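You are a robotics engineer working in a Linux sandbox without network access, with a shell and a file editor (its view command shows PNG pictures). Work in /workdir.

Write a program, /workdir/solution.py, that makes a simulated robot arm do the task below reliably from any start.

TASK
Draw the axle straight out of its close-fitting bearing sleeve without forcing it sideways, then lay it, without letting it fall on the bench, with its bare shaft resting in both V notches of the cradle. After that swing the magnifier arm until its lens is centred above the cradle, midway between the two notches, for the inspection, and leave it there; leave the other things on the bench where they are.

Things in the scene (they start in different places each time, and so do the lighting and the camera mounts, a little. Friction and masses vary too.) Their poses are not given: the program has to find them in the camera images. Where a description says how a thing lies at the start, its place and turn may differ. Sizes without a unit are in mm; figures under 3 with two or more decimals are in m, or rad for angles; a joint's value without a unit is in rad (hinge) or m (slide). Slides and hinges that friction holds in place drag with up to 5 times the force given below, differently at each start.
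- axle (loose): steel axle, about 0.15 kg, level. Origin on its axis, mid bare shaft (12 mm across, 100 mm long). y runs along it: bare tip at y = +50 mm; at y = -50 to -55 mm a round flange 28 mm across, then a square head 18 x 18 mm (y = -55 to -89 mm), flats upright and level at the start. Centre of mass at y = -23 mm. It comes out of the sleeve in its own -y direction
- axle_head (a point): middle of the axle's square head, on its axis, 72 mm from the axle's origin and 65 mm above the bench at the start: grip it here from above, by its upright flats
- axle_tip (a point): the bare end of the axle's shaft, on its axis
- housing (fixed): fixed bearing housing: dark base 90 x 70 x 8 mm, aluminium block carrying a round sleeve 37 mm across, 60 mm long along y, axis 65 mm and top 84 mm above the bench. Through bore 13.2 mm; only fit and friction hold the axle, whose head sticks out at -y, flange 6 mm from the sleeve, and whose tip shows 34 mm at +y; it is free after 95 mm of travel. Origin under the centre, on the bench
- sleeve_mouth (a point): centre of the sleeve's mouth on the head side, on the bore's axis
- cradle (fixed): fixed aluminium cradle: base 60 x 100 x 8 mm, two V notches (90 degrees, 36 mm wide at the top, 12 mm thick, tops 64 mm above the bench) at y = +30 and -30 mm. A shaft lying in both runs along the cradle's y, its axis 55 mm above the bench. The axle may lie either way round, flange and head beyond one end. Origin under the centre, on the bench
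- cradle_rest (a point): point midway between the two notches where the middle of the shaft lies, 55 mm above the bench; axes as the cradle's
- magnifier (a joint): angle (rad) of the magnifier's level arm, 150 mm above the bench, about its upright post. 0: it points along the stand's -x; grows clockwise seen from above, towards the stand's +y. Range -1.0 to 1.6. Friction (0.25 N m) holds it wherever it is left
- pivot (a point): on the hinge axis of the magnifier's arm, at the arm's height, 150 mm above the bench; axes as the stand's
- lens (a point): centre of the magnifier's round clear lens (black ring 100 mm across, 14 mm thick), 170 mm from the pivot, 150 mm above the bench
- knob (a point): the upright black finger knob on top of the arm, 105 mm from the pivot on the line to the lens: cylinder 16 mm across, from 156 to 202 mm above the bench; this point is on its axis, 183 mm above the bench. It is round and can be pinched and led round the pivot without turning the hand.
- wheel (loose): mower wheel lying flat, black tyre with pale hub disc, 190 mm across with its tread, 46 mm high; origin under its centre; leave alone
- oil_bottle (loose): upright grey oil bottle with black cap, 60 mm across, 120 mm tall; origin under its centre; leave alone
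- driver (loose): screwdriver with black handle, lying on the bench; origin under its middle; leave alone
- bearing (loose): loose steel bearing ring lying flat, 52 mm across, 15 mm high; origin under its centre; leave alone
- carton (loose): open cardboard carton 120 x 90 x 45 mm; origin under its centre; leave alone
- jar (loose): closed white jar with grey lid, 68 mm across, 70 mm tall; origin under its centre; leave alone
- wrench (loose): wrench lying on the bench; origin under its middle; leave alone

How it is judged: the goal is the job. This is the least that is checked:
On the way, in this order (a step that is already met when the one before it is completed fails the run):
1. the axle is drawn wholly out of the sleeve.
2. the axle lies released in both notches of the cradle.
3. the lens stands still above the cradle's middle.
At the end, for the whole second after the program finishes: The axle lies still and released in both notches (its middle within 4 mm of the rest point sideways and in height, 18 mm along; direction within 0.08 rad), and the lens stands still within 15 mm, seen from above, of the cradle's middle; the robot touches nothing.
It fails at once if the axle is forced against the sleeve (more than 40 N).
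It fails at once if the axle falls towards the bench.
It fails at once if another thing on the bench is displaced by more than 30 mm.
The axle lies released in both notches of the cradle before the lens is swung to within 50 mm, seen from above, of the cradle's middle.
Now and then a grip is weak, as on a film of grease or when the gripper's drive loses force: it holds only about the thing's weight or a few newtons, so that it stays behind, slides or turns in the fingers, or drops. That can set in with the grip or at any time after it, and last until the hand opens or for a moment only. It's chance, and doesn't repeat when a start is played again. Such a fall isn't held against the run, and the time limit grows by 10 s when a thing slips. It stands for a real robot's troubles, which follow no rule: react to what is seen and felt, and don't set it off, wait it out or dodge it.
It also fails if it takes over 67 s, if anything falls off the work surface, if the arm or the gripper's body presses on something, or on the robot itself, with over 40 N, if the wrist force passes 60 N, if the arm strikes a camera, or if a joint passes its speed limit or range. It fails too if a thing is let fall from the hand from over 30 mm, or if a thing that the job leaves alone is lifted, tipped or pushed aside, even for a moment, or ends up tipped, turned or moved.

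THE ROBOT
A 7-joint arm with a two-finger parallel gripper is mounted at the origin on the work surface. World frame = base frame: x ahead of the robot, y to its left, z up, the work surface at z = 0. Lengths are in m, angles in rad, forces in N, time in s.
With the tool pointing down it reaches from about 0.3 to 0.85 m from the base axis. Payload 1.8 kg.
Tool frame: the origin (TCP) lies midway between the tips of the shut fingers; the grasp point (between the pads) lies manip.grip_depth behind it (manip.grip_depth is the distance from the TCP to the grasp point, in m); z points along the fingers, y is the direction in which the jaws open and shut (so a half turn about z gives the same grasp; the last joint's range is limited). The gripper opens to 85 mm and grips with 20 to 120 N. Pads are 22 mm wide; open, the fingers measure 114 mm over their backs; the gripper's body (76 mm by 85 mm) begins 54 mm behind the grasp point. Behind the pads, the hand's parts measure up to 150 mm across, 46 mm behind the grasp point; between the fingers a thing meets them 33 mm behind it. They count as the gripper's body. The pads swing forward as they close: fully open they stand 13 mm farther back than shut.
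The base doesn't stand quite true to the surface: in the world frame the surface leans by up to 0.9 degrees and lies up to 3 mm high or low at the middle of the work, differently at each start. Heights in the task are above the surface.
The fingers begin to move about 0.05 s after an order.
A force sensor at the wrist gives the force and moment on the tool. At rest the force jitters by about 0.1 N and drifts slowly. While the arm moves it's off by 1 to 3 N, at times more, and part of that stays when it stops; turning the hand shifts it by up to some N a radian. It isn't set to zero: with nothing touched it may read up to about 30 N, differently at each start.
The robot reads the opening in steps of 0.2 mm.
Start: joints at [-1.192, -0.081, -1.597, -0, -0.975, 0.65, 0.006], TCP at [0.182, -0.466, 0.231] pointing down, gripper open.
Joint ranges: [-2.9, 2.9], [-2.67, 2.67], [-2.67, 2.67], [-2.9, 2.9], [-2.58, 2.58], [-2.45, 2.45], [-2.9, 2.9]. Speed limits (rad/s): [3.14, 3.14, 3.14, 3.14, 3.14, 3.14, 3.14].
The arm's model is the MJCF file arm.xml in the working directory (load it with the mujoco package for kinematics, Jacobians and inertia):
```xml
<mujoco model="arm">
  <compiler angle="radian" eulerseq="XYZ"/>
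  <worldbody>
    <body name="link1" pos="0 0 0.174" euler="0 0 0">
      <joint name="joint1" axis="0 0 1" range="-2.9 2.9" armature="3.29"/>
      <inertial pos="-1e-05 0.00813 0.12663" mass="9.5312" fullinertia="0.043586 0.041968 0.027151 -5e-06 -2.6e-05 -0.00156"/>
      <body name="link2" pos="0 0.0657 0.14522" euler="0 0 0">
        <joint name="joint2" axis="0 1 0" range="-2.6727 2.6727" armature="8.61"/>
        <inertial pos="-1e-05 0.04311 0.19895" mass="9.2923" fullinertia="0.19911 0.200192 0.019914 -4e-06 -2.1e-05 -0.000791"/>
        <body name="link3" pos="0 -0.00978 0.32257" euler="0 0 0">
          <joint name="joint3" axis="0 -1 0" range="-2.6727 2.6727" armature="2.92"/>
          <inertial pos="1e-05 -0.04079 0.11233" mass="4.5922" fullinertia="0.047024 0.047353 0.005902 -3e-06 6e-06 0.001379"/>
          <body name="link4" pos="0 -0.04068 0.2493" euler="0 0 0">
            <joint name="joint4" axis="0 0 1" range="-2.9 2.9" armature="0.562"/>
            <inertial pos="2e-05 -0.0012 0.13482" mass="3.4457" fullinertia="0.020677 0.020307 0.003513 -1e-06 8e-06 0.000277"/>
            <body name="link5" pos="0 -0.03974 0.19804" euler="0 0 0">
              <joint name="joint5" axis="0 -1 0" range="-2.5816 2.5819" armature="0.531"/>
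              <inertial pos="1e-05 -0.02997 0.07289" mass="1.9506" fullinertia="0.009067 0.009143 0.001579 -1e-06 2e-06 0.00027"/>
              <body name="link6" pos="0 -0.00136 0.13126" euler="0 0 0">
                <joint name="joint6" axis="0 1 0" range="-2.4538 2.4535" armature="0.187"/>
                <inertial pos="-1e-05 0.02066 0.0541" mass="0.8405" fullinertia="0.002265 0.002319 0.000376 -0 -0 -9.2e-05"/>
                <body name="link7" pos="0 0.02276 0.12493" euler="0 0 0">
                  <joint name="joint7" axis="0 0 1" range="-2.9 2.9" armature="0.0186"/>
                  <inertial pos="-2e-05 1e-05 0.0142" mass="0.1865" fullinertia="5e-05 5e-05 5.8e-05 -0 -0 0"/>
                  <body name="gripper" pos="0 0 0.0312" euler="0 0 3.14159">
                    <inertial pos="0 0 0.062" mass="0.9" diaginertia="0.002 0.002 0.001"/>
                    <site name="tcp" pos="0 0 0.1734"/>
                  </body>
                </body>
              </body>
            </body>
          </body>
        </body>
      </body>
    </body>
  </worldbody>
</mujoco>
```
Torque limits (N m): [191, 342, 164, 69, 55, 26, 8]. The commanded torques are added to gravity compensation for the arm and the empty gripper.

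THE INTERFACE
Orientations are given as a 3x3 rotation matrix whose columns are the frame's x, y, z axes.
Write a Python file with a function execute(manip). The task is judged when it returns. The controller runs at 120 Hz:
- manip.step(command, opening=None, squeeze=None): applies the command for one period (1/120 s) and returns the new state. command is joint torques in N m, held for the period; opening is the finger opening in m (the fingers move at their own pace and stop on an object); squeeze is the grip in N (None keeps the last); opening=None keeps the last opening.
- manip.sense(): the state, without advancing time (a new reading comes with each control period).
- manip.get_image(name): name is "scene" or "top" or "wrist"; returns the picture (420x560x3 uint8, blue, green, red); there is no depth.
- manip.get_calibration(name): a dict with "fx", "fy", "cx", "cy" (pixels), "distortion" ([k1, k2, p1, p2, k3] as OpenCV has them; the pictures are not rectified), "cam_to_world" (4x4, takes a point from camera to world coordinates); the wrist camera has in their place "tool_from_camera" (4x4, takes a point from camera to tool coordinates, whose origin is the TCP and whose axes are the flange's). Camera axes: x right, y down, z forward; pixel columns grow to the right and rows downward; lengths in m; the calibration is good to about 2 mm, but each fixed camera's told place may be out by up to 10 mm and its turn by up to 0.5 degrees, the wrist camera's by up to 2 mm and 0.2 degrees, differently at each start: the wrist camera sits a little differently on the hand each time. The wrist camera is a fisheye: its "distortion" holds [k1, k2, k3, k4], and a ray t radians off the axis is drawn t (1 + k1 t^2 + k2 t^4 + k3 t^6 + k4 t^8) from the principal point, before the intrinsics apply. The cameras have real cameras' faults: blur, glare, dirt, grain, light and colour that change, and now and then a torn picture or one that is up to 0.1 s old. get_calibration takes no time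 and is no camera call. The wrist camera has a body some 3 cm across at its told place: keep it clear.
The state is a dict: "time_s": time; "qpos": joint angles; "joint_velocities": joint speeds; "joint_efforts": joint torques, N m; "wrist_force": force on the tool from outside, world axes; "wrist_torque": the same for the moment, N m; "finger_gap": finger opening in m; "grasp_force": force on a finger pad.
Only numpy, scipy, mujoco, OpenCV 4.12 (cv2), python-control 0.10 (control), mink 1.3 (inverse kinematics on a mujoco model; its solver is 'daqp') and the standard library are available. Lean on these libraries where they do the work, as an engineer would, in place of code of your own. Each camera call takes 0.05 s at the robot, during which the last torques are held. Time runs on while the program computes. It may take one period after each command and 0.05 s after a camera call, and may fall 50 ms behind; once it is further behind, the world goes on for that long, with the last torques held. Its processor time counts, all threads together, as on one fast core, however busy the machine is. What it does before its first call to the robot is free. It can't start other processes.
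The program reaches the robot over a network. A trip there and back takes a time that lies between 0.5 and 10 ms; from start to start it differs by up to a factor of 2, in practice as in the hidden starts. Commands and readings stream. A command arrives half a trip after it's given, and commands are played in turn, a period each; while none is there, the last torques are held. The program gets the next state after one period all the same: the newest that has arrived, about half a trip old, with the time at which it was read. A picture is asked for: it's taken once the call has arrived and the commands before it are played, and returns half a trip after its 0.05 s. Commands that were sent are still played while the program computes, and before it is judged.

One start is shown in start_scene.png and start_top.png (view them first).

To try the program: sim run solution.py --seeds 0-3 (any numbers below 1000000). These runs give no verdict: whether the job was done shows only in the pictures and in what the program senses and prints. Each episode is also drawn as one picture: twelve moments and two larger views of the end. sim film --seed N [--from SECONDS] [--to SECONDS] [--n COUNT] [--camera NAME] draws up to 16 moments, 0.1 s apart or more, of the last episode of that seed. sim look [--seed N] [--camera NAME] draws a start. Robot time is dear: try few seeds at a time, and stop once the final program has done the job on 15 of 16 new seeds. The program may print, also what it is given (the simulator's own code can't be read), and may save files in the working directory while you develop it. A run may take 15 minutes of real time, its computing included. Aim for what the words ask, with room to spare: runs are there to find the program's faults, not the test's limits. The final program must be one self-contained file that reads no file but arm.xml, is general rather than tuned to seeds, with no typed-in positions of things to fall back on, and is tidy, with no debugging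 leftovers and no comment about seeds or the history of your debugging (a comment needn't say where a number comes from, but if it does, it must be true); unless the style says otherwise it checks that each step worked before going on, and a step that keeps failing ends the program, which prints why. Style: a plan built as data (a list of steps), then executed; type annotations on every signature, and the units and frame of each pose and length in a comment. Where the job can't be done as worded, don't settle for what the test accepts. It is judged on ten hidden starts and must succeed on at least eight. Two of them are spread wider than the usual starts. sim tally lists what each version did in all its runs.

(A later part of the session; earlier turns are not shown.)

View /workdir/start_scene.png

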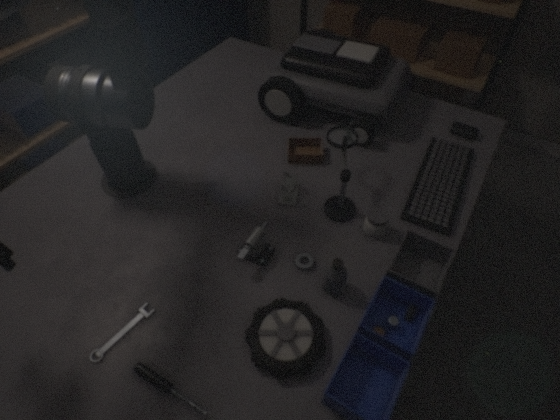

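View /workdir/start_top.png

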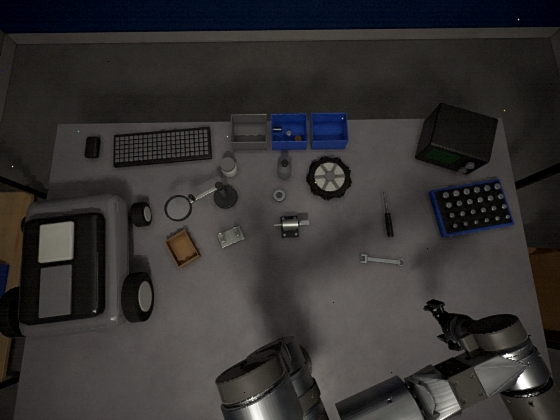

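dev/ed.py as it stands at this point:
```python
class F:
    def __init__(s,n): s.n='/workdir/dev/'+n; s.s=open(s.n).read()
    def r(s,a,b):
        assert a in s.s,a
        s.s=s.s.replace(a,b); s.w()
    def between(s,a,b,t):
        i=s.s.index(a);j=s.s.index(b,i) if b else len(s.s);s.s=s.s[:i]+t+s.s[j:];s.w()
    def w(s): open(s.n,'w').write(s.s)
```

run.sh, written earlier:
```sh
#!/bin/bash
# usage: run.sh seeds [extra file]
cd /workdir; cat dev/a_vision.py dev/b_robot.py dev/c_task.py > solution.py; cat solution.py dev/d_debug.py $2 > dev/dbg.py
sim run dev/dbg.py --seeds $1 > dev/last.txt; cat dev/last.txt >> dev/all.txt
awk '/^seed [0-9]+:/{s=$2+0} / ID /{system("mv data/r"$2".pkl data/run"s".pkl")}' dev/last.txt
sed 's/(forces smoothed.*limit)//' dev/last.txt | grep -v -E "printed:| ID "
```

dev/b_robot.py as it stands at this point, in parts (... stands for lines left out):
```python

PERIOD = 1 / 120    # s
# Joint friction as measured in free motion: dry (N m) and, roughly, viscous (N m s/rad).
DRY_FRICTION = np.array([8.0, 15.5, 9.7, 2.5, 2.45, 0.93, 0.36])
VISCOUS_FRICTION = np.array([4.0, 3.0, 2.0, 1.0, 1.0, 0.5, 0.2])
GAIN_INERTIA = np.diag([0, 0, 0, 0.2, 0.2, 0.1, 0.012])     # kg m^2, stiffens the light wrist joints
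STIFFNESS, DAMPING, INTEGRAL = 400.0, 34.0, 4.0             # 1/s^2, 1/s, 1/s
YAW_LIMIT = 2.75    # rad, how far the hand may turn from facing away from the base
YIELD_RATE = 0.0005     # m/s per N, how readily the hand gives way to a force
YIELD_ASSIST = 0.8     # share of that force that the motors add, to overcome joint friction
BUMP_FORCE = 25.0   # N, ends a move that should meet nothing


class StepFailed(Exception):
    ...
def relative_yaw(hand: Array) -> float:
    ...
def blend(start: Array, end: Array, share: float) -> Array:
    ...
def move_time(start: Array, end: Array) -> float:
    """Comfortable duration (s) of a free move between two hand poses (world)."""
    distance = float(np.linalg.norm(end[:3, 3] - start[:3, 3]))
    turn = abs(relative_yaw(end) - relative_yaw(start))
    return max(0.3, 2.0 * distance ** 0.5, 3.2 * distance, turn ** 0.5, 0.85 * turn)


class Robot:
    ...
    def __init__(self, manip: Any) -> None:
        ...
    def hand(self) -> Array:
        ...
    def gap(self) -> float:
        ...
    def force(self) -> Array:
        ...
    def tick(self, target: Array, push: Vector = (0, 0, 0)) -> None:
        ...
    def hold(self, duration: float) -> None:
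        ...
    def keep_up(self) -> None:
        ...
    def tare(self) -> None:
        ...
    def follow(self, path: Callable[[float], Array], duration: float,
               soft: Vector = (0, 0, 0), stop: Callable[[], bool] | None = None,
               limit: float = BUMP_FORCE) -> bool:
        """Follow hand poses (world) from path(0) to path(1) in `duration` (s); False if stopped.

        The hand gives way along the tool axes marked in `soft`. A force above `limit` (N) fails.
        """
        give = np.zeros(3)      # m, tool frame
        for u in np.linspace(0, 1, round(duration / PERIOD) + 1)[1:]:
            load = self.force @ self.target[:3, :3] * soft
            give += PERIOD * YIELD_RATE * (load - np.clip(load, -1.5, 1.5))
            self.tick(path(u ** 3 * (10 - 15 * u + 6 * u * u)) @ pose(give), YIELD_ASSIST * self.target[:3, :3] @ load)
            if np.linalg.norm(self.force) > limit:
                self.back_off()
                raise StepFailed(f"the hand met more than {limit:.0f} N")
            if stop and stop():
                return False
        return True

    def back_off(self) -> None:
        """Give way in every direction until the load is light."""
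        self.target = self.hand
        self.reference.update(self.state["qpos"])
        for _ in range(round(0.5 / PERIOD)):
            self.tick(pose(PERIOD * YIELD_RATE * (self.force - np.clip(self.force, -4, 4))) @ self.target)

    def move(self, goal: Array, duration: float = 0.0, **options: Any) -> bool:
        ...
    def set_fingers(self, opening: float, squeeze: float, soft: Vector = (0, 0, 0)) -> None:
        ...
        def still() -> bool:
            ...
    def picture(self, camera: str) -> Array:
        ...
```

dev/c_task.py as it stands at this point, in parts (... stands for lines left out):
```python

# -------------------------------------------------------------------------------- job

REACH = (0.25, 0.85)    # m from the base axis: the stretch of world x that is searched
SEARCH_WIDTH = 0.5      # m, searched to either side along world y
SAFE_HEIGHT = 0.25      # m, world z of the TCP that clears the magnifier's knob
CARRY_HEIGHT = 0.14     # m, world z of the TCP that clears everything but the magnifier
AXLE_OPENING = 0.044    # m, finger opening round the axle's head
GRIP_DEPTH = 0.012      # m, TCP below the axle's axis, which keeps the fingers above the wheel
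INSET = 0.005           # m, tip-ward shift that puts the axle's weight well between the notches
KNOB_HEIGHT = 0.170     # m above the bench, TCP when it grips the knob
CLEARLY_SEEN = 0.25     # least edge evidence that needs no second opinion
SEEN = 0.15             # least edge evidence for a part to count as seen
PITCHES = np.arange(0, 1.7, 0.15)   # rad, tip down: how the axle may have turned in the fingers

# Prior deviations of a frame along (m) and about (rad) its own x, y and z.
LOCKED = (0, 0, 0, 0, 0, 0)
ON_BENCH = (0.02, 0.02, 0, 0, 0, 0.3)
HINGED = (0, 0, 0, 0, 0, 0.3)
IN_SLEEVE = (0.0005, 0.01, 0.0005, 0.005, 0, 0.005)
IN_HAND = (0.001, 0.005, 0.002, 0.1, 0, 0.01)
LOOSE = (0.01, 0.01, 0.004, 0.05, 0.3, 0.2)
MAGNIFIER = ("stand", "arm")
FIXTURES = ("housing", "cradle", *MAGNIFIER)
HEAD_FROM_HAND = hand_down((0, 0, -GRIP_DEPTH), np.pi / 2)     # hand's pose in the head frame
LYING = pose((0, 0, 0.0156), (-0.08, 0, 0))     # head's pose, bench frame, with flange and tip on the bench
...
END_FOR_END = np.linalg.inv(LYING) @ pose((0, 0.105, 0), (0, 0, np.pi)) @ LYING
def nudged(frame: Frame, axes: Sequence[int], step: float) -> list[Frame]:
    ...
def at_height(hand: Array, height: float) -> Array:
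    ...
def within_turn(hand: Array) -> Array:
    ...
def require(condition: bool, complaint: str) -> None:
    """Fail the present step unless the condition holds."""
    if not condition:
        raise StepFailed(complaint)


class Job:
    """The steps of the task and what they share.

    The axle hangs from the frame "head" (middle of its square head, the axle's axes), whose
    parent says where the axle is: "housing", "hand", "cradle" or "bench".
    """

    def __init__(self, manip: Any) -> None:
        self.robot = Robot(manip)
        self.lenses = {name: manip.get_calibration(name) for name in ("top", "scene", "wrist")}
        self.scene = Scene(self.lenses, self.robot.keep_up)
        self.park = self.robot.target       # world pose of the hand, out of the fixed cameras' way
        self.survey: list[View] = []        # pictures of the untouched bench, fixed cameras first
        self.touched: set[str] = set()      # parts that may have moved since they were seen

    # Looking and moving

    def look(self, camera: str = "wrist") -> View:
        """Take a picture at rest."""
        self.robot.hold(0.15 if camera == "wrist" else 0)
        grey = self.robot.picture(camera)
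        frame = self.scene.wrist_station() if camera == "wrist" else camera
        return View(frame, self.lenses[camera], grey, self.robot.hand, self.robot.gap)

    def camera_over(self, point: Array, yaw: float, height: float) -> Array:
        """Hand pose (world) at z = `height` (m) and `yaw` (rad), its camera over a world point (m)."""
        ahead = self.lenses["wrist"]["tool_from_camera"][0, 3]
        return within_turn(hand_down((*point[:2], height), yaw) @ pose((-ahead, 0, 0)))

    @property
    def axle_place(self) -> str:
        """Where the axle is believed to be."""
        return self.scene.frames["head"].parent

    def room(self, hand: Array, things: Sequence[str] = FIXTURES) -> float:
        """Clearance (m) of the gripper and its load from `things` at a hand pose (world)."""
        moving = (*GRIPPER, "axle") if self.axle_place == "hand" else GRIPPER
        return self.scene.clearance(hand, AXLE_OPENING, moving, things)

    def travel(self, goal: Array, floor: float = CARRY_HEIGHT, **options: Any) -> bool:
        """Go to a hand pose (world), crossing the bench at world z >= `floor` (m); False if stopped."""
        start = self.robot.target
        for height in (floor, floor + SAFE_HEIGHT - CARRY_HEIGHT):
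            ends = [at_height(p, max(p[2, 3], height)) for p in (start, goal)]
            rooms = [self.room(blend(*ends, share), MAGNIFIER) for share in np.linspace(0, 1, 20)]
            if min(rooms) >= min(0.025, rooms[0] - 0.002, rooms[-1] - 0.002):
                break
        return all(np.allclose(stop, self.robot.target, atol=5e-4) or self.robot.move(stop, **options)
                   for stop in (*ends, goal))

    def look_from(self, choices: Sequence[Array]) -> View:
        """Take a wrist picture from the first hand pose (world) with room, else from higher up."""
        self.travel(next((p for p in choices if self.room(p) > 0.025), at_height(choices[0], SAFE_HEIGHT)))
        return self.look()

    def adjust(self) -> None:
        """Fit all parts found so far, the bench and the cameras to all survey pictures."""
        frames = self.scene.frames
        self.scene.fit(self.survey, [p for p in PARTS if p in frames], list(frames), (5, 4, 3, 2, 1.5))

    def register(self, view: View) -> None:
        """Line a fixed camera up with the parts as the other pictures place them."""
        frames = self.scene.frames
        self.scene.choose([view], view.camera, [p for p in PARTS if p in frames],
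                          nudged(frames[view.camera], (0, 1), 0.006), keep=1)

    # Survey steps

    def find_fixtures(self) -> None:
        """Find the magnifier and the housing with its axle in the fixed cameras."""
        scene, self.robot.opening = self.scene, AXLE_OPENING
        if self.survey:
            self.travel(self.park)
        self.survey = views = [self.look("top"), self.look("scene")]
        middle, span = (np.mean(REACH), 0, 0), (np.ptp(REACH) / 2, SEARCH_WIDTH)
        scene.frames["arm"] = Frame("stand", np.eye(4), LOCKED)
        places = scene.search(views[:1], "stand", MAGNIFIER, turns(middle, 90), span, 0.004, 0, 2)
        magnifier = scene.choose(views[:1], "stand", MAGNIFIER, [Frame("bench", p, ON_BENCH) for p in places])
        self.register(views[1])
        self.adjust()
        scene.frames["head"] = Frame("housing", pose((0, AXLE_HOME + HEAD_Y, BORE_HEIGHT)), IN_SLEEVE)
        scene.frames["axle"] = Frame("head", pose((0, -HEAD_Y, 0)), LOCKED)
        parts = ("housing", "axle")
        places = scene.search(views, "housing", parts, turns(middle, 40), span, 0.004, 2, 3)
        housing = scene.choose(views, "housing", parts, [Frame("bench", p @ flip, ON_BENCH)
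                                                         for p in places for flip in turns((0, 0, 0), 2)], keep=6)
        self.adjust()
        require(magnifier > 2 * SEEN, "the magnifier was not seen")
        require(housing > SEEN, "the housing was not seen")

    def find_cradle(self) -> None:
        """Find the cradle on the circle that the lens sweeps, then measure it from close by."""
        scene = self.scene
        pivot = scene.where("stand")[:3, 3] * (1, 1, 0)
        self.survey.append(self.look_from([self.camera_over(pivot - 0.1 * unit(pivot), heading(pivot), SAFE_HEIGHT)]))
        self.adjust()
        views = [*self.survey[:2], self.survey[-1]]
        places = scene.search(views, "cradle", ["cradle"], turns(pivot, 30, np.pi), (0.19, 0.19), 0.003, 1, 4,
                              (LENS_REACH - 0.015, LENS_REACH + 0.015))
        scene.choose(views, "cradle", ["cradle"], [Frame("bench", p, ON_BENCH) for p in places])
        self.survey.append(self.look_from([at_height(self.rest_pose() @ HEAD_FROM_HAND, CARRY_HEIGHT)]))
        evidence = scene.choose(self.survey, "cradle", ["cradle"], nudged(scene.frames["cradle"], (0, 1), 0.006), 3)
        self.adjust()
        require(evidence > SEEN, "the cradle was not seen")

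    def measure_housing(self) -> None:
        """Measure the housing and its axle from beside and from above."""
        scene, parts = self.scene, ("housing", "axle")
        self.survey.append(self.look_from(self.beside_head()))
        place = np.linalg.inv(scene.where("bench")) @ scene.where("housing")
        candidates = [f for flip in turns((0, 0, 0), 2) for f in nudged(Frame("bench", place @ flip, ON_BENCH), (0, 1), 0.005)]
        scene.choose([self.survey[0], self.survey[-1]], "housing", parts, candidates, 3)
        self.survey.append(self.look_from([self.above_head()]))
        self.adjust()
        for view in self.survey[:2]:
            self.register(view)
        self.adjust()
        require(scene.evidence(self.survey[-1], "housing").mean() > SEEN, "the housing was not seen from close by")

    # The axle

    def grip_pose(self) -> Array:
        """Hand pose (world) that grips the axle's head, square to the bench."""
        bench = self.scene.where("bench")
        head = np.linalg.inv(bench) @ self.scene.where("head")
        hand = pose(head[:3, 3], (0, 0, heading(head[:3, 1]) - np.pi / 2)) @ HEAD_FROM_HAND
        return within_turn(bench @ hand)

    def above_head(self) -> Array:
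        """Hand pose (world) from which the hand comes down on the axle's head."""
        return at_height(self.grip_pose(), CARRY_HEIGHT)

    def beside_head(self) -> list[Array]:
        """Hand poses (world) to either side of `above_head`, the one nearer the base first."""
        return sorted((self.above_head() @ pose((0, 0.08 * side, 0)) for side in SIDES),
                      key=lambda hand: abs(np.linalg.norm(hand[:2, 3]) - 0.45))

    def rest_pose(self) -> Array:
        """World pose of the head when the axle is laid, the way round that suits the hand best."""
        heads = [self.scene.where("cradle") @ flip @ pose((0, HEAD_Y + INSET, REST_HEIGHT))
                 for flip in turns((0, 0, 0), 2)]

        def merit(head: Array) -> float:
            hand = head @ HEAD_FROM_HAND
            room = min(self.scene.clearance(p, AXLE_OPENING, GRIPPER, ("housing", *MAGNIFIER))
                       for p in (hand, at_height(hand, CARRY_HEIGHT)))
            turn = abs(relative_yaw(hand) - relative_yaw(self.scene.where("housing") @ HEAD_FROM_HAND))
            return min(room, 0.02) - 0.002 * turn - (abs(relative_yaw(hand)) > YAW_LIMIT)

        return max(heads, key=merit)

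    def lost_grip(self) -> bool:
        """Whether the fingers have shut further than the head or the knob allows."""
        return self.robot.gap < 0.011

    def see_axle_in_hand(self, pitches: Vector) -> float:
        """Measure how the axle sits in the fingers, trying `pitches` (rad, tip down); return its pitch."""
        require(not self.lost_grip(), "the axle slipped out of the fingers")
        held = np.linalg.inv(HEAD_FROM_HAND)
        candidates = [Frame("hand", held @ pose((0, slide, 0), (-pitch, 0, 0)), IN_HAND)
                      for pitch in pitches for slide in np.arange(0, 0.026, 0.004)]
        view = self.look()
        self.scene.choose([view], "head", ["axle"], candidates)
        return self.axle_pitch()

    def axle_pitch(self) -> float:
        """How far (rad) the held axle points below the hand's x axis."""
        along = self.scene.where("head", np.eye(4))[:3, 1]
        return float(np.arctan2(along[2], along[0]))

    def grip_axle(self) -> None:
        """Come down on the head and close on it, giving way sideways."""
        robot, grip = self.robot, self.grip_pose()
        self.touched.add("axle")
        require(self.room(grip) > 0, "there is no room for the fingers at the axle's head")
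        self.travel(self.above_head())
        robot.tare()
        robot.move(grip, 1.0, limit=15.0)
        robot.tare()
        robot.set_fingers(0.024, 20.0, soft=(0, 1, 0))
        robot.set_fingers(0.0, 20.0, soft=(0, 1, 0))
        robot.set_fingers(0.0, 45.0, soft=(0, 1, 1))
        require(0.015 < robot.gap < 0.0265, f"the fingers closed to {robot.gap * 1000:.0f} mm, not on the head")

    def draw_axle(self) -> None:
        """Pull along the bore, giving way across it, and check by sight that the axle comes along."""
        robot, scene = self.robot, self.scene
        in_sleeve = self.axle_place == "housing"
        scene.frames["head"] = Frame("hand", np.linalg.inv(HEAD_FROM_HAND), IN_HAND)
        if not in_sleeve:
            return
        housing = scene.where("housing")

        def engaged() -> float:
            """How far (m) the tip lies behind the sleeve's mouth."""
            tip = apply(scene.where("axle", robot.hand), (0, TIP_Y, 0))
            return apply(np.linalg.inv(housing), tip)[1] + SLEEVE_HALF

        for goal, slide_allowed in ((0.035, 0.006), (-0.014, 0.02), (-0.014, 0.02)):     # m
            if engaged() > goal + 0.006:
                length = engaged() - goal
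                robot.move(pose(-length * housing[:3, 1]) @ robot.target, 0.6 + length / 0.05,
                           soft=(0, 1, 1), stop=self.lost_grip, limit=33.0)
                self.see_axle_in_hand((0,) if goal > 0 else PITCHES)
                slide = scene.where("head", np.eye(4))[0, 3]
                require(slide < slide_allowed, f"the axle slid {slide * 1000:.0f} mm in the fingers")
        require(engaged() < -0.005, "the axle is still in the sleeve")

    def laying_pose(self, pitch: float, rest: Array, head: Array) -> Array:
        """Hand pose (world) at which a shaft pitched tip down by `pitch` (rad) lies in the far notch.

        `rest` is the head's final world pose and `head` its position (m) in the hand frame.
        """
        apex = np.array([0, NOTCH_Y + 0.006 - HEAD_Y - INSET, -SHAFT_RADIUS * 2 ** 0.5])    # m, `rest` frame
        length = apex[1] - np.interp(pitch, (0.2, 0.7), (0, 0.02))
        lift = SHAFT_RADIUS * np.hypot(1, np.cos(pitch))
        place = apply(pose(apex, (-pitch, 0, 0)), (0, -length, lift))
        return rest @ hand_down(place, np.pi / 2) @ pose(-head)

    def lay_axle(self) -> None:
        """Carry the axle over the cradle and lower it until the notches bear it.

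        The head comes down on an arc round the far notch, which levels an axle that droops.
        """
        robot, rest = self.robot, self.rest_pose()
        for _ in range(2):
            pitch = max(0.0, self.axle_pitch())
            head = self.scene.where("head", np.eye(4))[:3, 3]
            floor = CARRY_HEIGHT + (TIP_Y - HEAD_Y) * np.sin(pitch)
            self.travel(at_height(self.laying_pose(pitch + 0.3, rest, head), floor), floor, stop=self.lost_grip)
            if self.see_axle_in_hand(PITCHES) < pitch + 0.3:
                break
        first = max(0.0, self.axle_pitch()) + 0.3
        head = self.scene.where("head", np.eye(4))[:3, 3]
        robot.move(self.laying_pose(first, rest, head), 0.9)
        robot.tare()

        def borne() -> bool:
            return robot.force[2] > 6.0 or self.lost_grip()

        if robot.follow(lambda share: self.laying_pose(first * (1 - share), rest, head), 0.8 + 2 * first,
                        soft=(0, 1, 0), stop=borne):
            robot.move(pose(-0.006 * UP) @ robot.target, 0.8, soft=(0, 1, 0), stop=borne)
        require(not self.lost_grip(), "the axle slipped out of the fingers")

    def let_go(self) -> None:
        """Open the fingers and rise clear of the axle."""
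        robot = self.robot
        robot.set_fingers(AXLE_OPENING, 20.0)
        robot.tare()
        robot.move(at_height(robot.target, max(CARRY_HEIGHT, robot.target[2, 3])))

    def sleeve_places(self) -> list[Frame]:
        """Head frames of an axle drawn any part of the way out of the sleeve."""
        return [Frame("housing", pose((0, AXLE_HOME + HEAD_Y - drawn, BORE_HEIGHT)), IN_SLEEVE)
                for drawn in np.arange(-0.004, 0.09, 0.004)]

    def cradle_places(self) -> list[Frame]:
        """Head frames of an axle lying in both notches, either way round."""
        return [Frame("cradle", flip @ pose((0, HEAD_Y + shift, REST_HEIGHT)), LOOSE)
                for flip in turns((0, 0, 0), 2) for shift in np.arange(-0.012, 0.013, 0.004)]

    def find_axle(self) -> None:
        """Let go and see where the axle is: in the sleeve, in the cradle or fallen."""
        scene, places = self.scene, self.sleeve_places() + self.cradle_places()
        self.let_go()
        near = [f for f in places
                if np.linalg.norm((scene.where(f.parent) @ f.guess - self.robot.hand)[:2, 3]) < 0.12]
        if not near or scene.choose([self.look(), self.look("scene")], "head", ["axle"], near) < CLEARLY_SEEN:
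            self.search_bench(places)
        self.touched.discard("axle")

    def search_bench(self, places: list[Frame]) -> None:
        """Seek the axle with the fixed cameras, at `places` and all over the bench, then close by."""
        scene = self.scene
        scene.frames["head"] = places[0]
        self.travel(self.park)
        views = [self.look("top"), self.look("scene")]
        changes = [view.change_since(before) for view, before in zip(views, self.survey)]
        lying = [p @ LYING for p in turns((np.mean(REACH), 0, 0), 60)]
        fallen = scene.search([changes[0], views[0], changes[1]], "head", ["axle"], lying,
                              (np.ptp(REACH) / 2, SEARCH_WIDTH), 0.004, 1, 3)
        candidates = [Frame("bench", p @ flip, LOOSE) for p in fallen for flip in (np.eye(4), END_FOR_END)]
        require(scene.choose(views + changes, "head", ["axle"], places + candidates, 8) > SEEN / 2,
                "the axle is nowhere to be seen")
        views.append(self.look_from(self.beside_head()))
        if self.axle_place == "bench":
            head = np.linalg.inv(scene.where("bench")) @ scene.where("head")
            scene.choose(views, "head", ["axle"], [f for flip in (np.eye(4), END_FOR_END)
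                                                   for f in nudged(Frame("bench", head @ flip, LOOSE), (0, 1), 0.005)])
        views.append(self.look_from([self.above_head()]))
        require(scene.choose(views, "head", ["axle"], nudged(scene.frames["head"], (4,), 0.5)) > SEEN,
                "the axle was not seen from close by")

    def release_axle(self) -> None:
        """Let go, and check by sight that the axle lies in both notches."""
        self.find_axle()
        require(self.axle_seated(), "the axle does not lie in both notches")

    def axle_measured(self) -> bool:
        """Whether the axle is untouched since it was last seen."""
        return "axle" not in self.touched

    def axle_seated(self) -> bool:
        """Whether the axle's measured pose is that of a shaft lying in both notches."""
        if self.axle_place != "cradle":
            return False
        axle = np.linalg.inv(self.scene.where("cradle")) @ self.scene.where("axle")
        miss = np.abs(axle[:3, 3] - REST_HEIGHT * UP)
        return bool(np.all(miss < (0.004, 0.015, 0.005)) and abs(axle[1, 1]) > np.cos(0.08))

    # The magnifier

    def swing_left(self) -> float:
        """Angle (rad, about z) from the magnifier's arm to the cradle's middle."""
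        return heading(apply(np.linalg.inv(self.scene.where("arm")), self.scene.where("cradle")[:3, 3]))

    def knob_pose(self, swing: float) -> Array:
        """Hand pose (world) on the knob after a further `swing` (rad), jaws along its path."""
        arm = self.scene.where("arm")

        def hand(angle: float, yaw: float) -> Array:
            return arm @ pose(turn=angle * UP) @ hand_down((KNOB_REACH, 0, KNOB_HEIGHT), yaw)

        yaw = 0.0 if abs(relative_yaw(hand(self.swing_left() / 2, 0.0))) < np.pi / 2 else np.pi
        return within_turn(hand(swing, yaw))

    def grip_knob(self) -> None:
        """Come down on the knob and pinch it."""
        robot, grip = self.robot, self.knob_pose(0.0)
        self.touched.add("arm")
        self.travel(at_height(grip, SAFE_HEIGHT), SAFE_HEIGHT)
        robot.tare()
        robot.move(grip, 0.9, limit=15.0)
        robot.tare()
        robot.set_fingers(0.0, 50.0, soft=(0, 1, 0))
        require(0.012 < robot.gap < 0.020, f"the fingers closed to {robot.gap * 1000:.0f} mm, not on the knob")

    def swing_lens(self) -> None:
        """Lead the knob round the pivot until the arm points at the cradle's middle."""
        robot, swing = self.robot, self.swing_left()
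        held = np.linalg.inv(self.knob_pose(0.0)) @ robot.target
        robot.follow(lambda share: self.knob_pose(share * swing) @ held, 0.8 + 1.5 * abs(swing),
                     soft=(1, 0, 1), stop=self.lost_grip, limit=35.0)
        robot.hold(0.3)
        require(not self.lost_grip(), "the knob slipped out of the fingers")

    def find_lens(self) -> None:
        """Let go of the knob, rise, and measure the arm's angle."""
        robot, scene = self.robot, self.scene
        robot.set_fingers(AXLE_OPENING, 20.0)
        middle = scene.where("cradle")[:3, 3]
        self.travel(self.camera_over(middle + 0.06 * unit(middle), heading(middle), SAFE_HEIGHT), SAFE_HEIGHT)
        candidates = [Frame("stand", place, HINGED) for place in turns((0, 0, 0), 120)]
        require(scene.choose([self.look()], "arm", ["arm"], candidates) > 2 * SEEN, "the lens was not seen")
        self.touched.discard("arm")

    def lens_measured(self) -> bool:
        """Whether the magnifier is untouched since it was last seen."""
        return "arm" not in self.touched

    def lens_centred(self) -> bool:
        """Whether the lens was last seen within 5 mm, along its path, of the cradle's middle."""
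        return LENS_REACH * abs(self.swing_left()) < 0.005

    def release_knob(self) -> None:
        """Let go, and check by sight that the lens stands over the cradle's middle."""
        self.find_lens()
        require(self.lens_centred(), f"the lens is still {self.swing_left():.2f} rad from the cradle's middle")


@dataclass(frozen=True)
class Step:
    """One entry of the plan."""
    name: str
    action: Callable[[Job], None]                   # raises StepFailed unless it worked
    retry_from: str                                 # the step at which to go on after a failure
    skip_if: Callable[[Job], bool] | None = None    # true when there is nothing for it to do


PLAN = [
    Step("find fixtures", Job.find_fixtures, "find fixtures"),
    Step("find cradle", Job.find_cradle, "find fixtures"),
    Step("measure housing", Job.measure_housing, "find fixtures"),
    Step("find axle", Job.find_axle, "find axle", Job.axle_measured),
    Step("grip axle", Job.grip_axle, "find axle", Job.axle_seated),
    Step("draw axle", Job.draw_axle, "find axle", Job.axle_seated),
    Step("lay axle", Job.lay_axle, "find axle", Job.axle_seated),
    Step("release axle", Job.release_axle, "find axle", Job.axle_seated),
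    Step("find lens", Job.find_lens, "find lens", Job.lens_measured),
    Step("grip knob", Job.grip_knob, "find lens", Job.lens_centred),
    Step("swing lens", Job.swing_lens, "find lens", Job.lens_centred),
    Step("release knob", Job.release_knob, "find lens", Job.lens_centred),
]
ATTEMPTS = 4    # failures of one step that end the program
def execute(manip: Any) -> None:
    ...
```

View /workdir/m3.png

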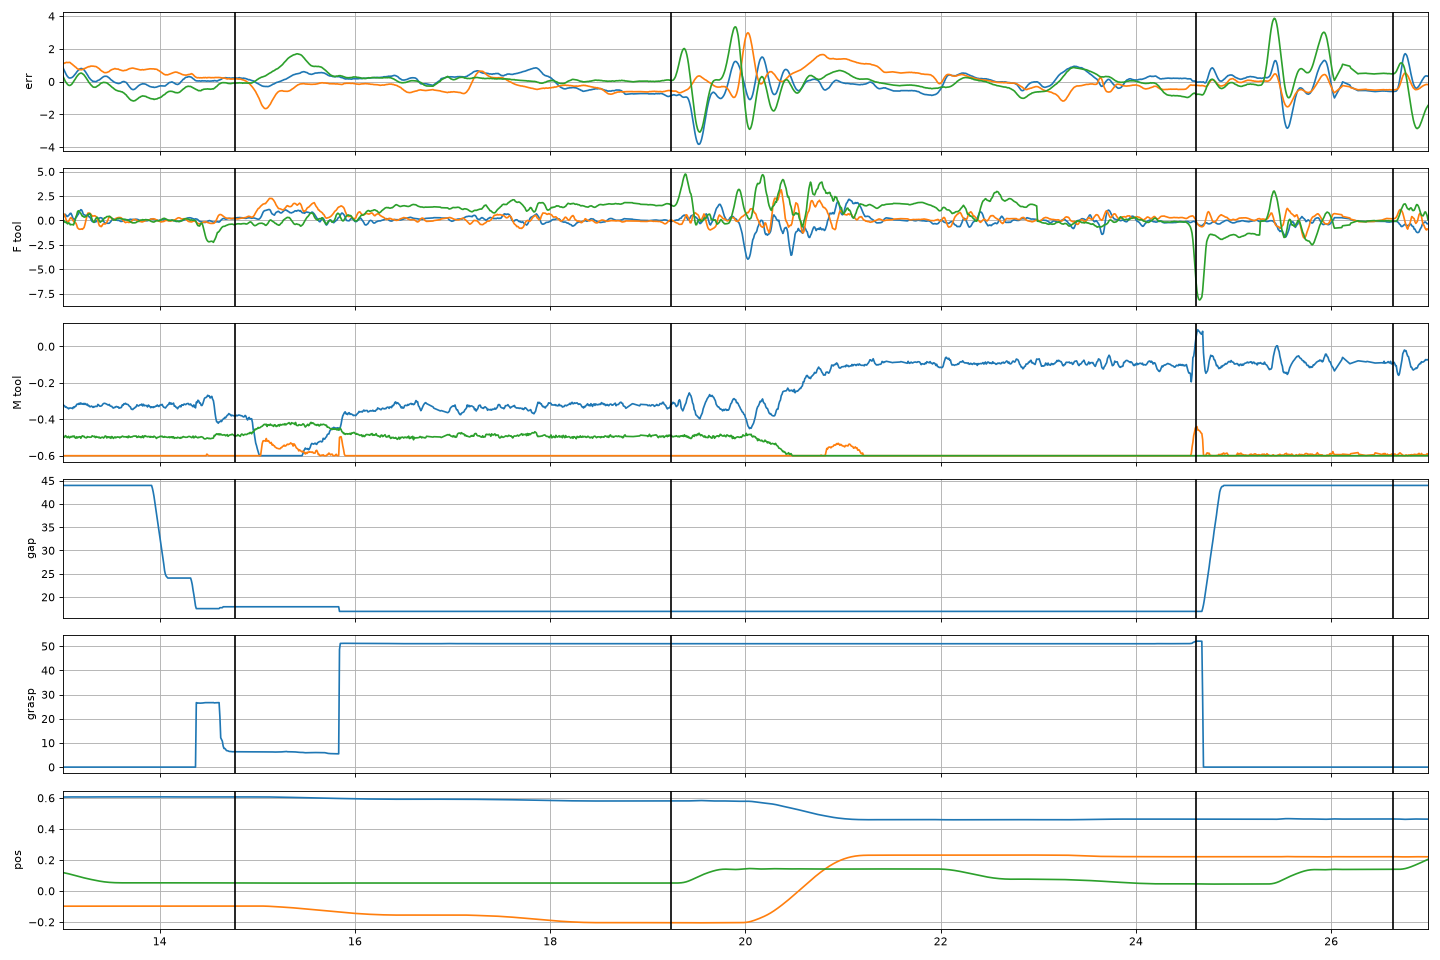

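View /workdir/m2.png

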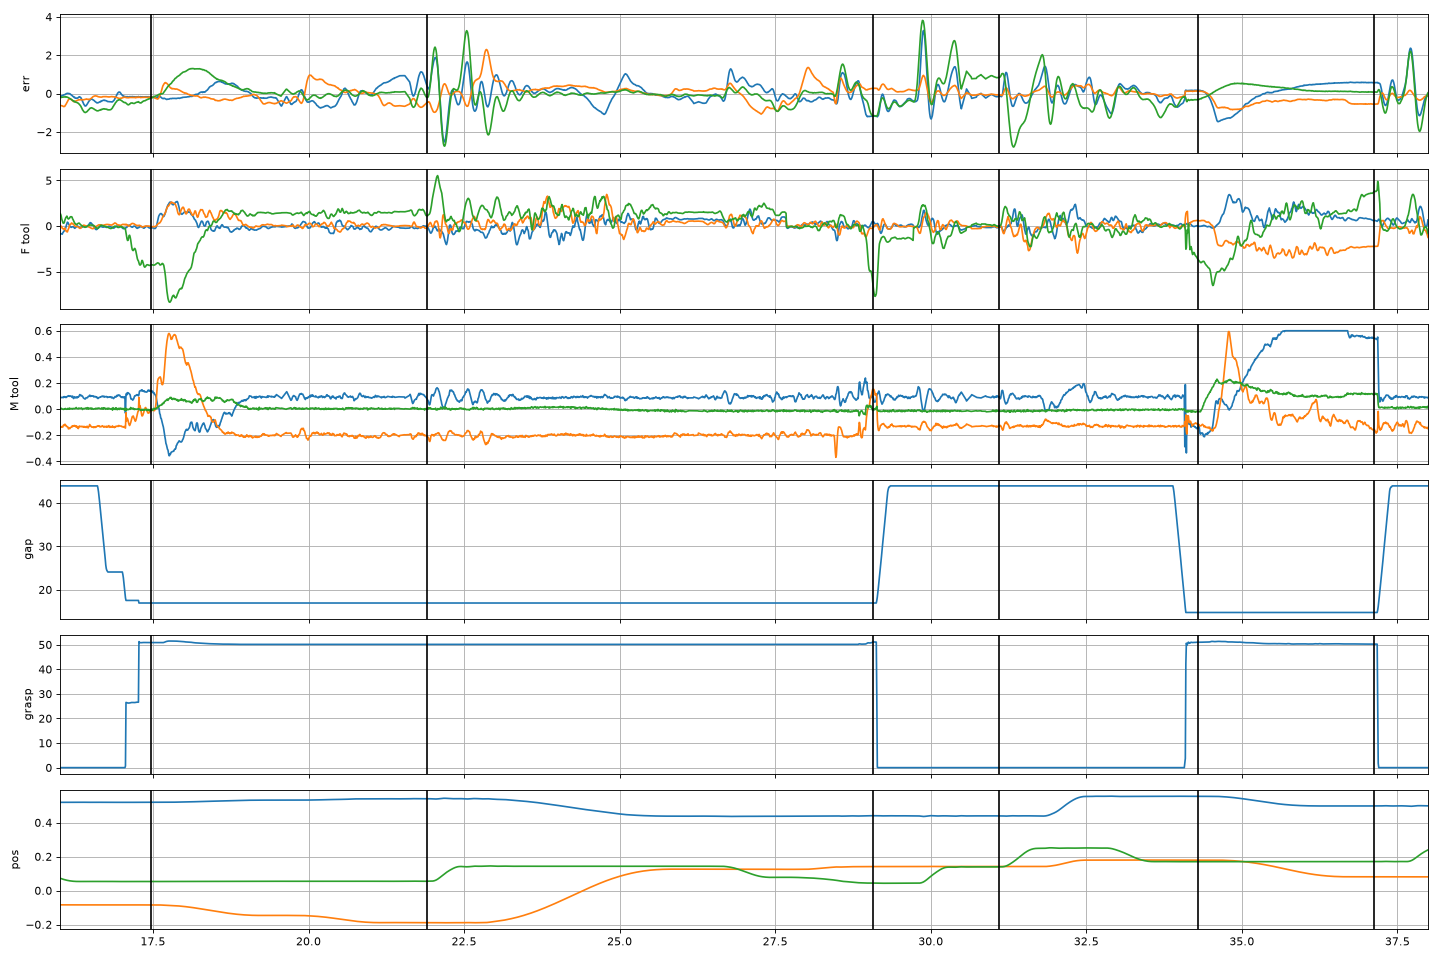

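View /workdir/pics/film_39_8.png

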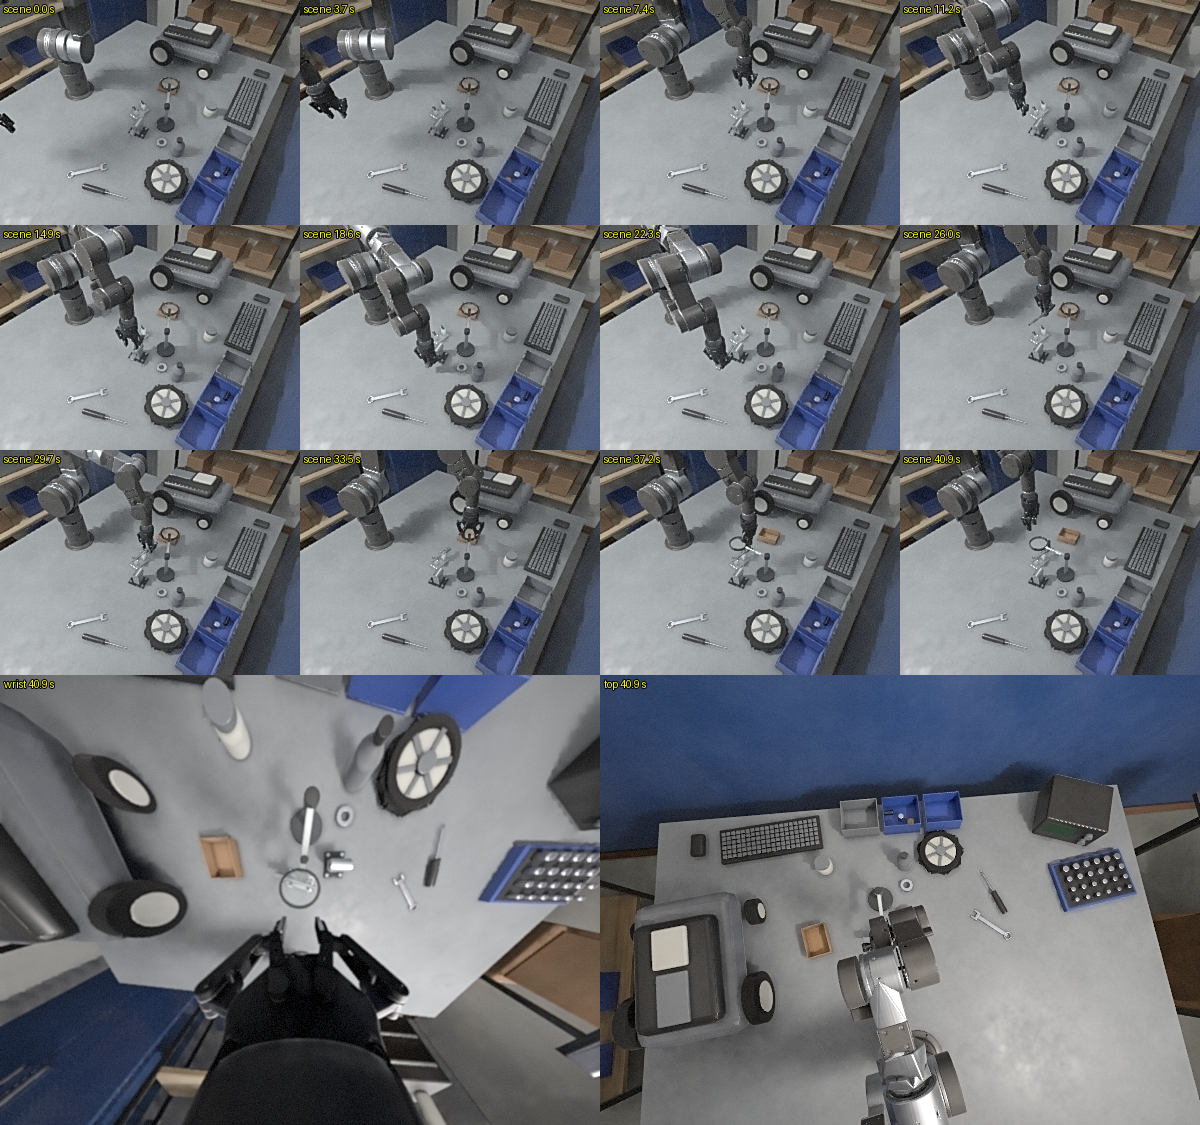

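```bash
cd /workdir/dev; python - <<'E'
from ed import F
b=F('b_robot.py')
b.between("        give = np.zeros(3)      # m, tool frame","    def back_off",'''        give = np.zeros(3)      # m, tool frame
        u, pace, braking = 0.0, 1.0, 0.0
        while u < 1 and pace > 0:
            u = min(1.0, u + pace * PERIOD / duration)
            axes = self.target[:3, :3]
            load = self.force @ axes * soft
            give += PERIOD * YIELD_RATE * (load - np.clip(load, -1.5, 1.5))
            self.tick(path(u ** 3 * (10 - 15 * u + 6 * u * u)) @ pose(give), YIELD_ASSIST * axes @ load)
            if np.linalg.norm(self.force) > limit:
                self.back_off()
                raise StepFailed(f"the hand met more than {limit:.0f} N")
            if not braking and stop and stop():
                braking = PERIOD * BRAKING / (np.abs(self.speed).max() + 1e-6)
            pace -= braking
        return not braking

''')
b.r("YAW_LIMIT = 2.75","BRAKING = 4.0       # rad/s^2, of the fastest joint when a move is stopped early\nYAW_LIMIT = 2.75")
b.r("2.0 * distance ** 0.5","2.3 * distance ** 0.5")
t=F('c_task.py')
t.r("CARRY_HEIGHT","CLEAR_HEIGHT")
t.r("AXLE_OPENING = ","CARRY_HEIGHT = 0.21     # m, world z of the TCP at which even a dangling axle clears the housing\nAXLE_OPENING = ")
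t.r("np.arange(0, 1.7, 0.15)","np.arange(0, 1.9, 0.15)")
t.r("    def see_axle_in_hand",'''    def weak_grip(self) -> bool:
        """Whether the pads press with much less than was ordered, or hold nothing."""
        return self.robot.state["grasp_force"] < self.robot.squeeze / 2 or self.lost_grip()

    def see_axle_in_hand''')
t.r("for height in (floor, floor + SAFE_HEIGHT - CLEAR_HEIGHT):","for height in floor + np.array([0, 0.05, 0.11]):")
t.between("    def draw_axle","    def laying_pose",'''    def engagement(self) -> float:
        """How far (m, housing y) the tip of the held axle lies behind the sleeve's mouth."""
        axle = np.linalg.inv(self.scene.where("housing")) @ self.scene.where("axle", self.robot.hand)
        return apply(axle, (0, TIP_Y, 0))[1] + SLEEVE_HALF

    def pull_to(self, engagement: float, stop: Callable[[], bool]) -> None:
        """Pull along the bore, giving way across it, until `engagement` (m) is left."""
        length = self.engagement() - engagement
        if length > 0.003:
            goal = pose(-length * self.scene.where("housing")[:3, 1]) @ self.robot.target
            require(self.robot.move(goal, 0.6 + length / 0.05, soft=(0, 1, 1), stop=stop, limit=33.0),
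                    "the grip gave way")

    def draw_axle(self) -> None:
        """Draw the axle out, checking while the sleeve can still bear it that it comes along."""
        self.pull_to(0.035, self.weak_grip)
        self.see_axle_in_hand([0])
        slide = self.scene.where("head", np.eye(4))[0, 3]      # m, hand x
        require(slide < 0.007 and not self.weak_grip(), "the axle slides in the fingers")
        for _ in range(2):
            self.pull_to(-0.015, self.lost_grip)
            self.see_axle_in_hand(PITCHES[PITCHES < 0.7])
            self.drawn = self.engagement() < -0.007
            if self.drawn:
                break
        require(self.drawn, "the axle is still in the sleeve")

''')
t.r('''not on the head")
''','''not on the head")
        require(not self.weak_grip(), "the grip is weak")
        self.drawn = self.axle_place != "housing"
        self.scene.frames["head"] = Frame("hand", np.linalg.inv(HEAD_FROM_HAND), IN_HAND)
''')
t.r("        self.touched: set","        self.drawn = False                  # whether the axle is out of the sleeve\n        self.touched: set")
t.between("        robot, rest = self.robot, self.rest_pose()","    def let_go",'''        robot, rest = self.robot, self.rest_pose()
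        for _ in range(2):
            pitch = self.axle_pitch()
            self.travel(at_height(self.laying_pose(pitch + 0.3, rest), CARRY_HEIGHT), CARRY_HEIGHT,
                        stop=self.lost_grip)
            self.see_axle_in_hand(PITCHES)
            if self.axle_pitch() < pitch + 0.2:
                break
        first, level = self.axle_pitch() + 0.3, self.laying_pose(0.0, rest)
        robot.move(self.laying_pose(first, rest), 0.9, stop=self.lost_grip)
        robot.tare()

        def above() -> float:
            """Height (m) of the hand above where it should end."""
            return robot.hand[2, 3] - level[2, 3]

        def borne() -> bool:
            return robot.force[2] > (3.0 if above() < 0.002 else 16.0) or self.lost_grip()

        if robot.follow(lambda share: self.laying_pose(first * (1 - share), rest), 1.0 + 1.3 * first,
                        soft=(0, 1, 0), stop=borne):
            robot.move(pose(-0.006 * UP) @ robot.target, 0.8, soft=(0, 1, 0), stop=borne)
        require(not self.lost_grip(), "the axle slipped out of the fingers")
        require(robot.force[2] > 0.7, "the notches were not felt")
        require(above() < 0.012, f"the axle met something {above() * 1000:.0f} mm too high")

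''')
t.r("rest: Array, head: Array) -> Array","rest: Array) -> Array")
t.r("`rest` is the head's final world pose and `head` its position (m) in the hand frame.","`rest` is the world pose that the head is to have in the end.")
t.r("@ pose(-head)",'@ pose(-self.scene.where("head", np.eye(4))[:3, 3])')
t.r('''pitches: Vector) -> float:
        """Measure how the axle sits in the fingers, trying `pitches` (rad, tip down); return its pitch."""''','''pitches: Vector) -> None:
        """Measure how the axle sits in the fingers, trying `pitches` (rad, tip down)."""''')
t.r('''        view = self.look()
        self.scene.choose([view], "head", ["axle"], candidates)
        return self.axle_pitch()
''','''        self.scene.choose([self.look()], "head", ["axle"], candidates)
''')
t.r("return float(np.arctan2(along[2], along[0]))","return max(0.0, float(np.arctan2(along[2], along[0])))")
t.between("    def axle_measured","    def axle_seated",'''    def axle_known(self) -> bool:
        """Whether the axle is untouched since it was last seen, or is being carried."""
        return "axle" not in self.touched or self.axle_fetched()

    def axle_fetched(self) -> bool:
        """Whether the axle is in the hand and clear of the sleeve, or already laid."""
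        held = self.axle_place == "hand" and self.robot.opening == 0 and not self.lost_grip()
        return (held and self.drawn) or self.axle_seated()

''')
t.r('if self.axle_place != "cradle":','if self.axle_place != "cradle" or "axle" in self.touched:')
t.r("Job.axle_measured","Job.axle_known")
t.r('Job.grip_axle, "find axle", Job.axle_seated','Job.grip_axle, "find axle", Job.axle_fetched')
t.r('Job.draw_axle, "find axle", Job.axle_seated','Job.draw_axle, "find axle", Job.axle_fetched')
E
cat > inj.py <<'E'
import sys
step,t0,t1,op=sys.argv[1:5]
print(f'''
class _Faulty:
    def __init__(s,m): s.m=m; s.t=None; s.done=False
    def __getattr__(s,n): return getattr(s.m,n)
    def step(s,tau,opening,squeeze):
        if s.t is None and _M and _M[-1][0]=={step!r}: s.t=_M[-1][1]
        if s.t and opening>0: s.done=True
        if s.t and not s.done and {t0}<_L[-1][0]-s.t<{t1}: opening={op}
        return s.m.step(tau,opening,squeeze)
_ex2=execute
def execute(manip): _ex2(_Faulty(manip))
''')
E
cd ..; python dev/inj.py "draw axle" 1.3 1.7 0.03 > dev/i.py; dev/run.sh 14 dev/i.py;  grep -q Traceback dev/last.txt || { python dev/inj.py "draw axle" 1.0 30 0.0179 > dev/i.py; dev/run.sh 15 dev/i.py;  python dev/inj.py "grip axle" 1.0 1.6 0.021 > dev/i.py; dev/run.sh 16 dev/i.py; }
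```

```text
seed 14: ran (65.23 s)
  peaks : {'wrist_N': 10.76, 'joint_speed': 0.69}
       6.5 cradle in bench ev 0.25 [413.7 269.7   0. ] [-0.064 -0.998  0.   ]
    12.6 measure housing |F|max [3.2 1.9 2.1] gap 44.0 grasp 0..0
       bench [-0.0032 -0.0046 -0.0066] wrist [0.0002 0.0004 0.0001] r 168.5
    15.3 grip axle |F|max [1.8 1.9 3.3] gap 16.9 grasp 0..51
       17.6 head in hand ev 0.52 [ -3.2   0.4 -12.1] [ 0.999 -0.001  0.038]
       19.6 head in hand ev 0.59 [ -3.1   0.4 -12.2] [ 1.    -0.003  0.017]
    19.6 draw axle |F|max [ 2.1  1.8 10.1] gap 16.9 grasp 50..50
    21.9 lay axle |F|max [4.3 2.2 3.4] gap 0.0 grasp 0..0
       hand vs rest [-133.    30.4 -167.3] [ 0.2  1.  -0.1]
    21.9 s: 'lay axle' failed: the axle slipped out of the fingers
       23.6 head in cradle ev -0.06 [-0.4 81.6 55. ] [ 0.025 -1.    -0.   ]
       27.6 head in bench ev 0.22 [ 564.7 -179.9   15. ] [ 0.585  0.805 -0.095]
       30.1 head in bench ev 0.24 [ 560.3 -177.6   15.3] [ 0.628  0.772 -0.094]
       31.5 head in bench ev 0.27 [ 563.3 -180.2   15.7] [ 0.596  0.797 -0.098]
    31.5 find axle |F|max [2.6 3.3 3.6] gap 44.0 grasp 0..0
    34.3 grip axle |F|max [1.6 2.1 2.4] gap 0.0 grasp 0..0
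       hand vs grip [ 0.2  0.1 -0.1]
    34.3 s: 'grip axle' failed: the fingers closed to 0 mm, not on the head
       39.5 head in bench ev 0.31 [ 590.5 -153.2   16.3] [ 0.636  0.769 -0.068]
       42.1 head in bench ev 0.35 [ 591.3 -152.9   15.4] [ 0.613  0.786 -0.08 ]
       43.6 head in bench ev 0.36 [ 589.6 -151.1   16. ] [ 0.639  0.768 -0.054]
    43.6 find axle |F|max [4.  4.3 3.7] gap 44.0 grasp 0..0
    46.2 grip axle |F|max [1.4 1.6 2.6] gap 18.1 grasp 0..47
       49.4 head in hand ev 0.57 [ -1.    0.3 -12.3] [ 0.993 -0.005  0.117]
    51.8 lay axle |F|max [4.4 1.9 6.4] gap 18.1 grasp 44..44
       hand vs rest [ 1.6 -0.5 -1.6] [-1.3  0.7  5.7]
       53.9 head in cradle ev 0.33 [ 1.3 66.4 54.2] [ 0.011 -1.    -0.007]
    53.9 release axle |F|max [2.5 1.8 5.6] gap 44.0 grasp 0..0
    58.7 grip knob |F|max [2.5 2.6 6.4] gap 14.7 grasp 0..51
    61.2 swing lens |F|max [ 3.7  9.4 10.5] gap 14.7 grasp 50..51
       63.9 arm in stand ev 0.69 [0. 0. 0.] [-0.812  0.584  0.   ]
    63.9 release knob |F|max [2.3 6.9 2. ] gap 44.0 grasp 0..0
       lens miss 0.2
    Done: the axle lies in the cradle and the lens stands over it.
seed 14 drawn, picture: /workdir/pics/film_45_14.png
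1 run
seed 15: ran (51.09 s)
  peaks : {'wrist_N': 32.59, 'joint_speed': 0.7}
    13.1 measure housing |F|max [3.3 3.  2. ] gap 44.0 grasp 0..0
       bench [-0.0021  0.0081 -0.0021] wrist [0.0011 0.0006 0.0002] r 170.8
    15.7 grip axle |F|max [1.  1.4 4.3] gap 16.7 grasp 0..51
       17.9 head in hand ev 0.50 [  0.1  -0.4 -11.6] [ 0.999 -0.002  0.052]
       20.1 head in hand ev 0.55 [  0.3  -0.4 -11.6] [ 0.999 -0.001  0.043]
    20.1 draw axle |F|max [2.1 1.6 6.1] gap 16.7 grasp 50..50
       23.4 head in hand ev 0.64 [ -1.2   0.1 -17.2] [-0.288 -0.005  0.958]
       24.9 head in hand ev 0.23 [ 16.    0.4 -11.9] [0.06  0.001 0.998]
    25.9 lay axle |F|max [ 8.5  4.9 37.9] gap 17.9 grasp 3..4
       hand vs rest [ 127.7    1.4 -103.9] [-0.5 -0.2 -2.3]
    25.9 s: 'lay axle' failed: the hand met more than 25 N
       27.5 head in hand ev 0.28 [ 24.4  -0.2 -11.6] [-0.063 -0.001  0.998]
    30.3 lay axle |F|max [ 5.1  1.5 20.2] gap 17.9 grasp 4..17
       hand vs rest [ 41.5   0.3 -69. ] [-3.1  3.9 20.2]
    30.3 s: 'lay axle' failed: the axle met something 69 mm too high
       32.3 head in hand ev 0.57 [ -0.6  -0.4 -13.2] [-0.074 -0.004  0.997]
    37.4 lay axle |F|max [ 4.5  2.1 20.7] gap 17.9 grasp 3..4
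       hand vs rest [0.4 1.3 5.2] [1.4 0.2 3.1]
       39.5 head in cradle ev 0.35 [  1.2 -62.9  54.4] [-0.014  1.    -0.005]
    39.5 release axle |F|max [2.2 2.1 3.4] gap 44.0 grasp 0..0
    44.7 grip knob |F|max [2.1 2.5 4.4] gap 14.7 grasp 0..52
    47.2 swing lens |F|max [ 4.1  5.3 10.6] gap 14.7 grasp 51..51
       49.8 arm in stand ev 0.74 [0. 0. 0.] [-0.796  0.605  0.   ]
    49.8 release knob |F|max [2.8 2.5 1.8] gap 44.0 grasp 0..0
       lens miss 2.1
    Done: the axle lies in the cradle and the lens stands over it.
seed 15 drawn, picture: /workdir/pics/film_46_15.png
1 run
seed 16: ran (44.08 s, 0.05 s of it while the program computed)
  peaks : {'wrist_N': 13.21, 'joint_speed': 0.7}
       6.3 cradle in bench ev 0.17 [518.6 121.7   0. ] [-0.484  0.875  0.   ]
    12.7 measure housing |F|max [3.2 3.  2.4] gap 44.0 grasp 0..0
       bench [ 0.0037 -0.0063  0.0007] wrist [ 0.0001 -0.0001  0.0002] r 169.5
    15.3 grip axle |F|max [1.2 1.  4.9] gap 16.9 grasp 0..51
    16.4 draw axle |F|max [2.3 1.7 7. ] gap 20.5 grasp 0..0
    16.4 s: 'draw axle' failed: the grip gave way
       18.5 head in housing ev 0.43 [  0.  -98.7  65. ] [-0.  1. -0.]
    18.5 find axle |F|max [2.5 0.8 1.9] gap 44.0 grasp 0..0
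    21.1 grip axle |F|max [1.1 1.4 2.5] gap 16.7 grasp 0..51
       22.6 head in hand ev 0.52 [ -0.2  -0.3 -11.4] [ 0.999 -0.001  0.04 ]
       24.7 head in hand ev 0.54 [  0.2  -0.3 -11.8] [ 1.    -0.     0.027]
    24.7 draw axle |F|max [4.6 1.8 7.3] gap 16.7 grasp 50..50
       27.6 head in hand ev 0.59 [  0.3  -0.4 -12.4] [ 0.999 -0.001  0.036]
    29.9 lay axle |F|max [ 2.8  2.4 13.5] gap 16.7 grasp 50..52
       hand vs rest [ 0.3 -0.3 -1.6] [-1.3 -1.2 13.5]
       32.0 head in cradle ev 0.38 [ -0.  -67.6  54.1] [-0.024  1.    -0.008]
    32.0 release axle |F|max [ 1.5  1.9 14.6] gap 44.0 grasp 0..0
    37.4 grip knob |F|max [2.2 2.1 5.3] gap 14.7 grasp 0..51
    40.2 swing lens |F|max [ 2.6  8.5 10.8] gap 14.7 grasp 50..50
       42.8 arm in stand ev 0.70 [0. 0. 0.] [-0.892  0.453  0.   ]
    42.8 release knob |F|max [2.4 6.8 2. ] gap 44.0 grasp 0..0
       lens miss 1.8
    Done: the axle lies in the cradle and the lens stands over it.
seed 16 drawn, picture: /workdir/pics/film_47_16.png
1 run
```

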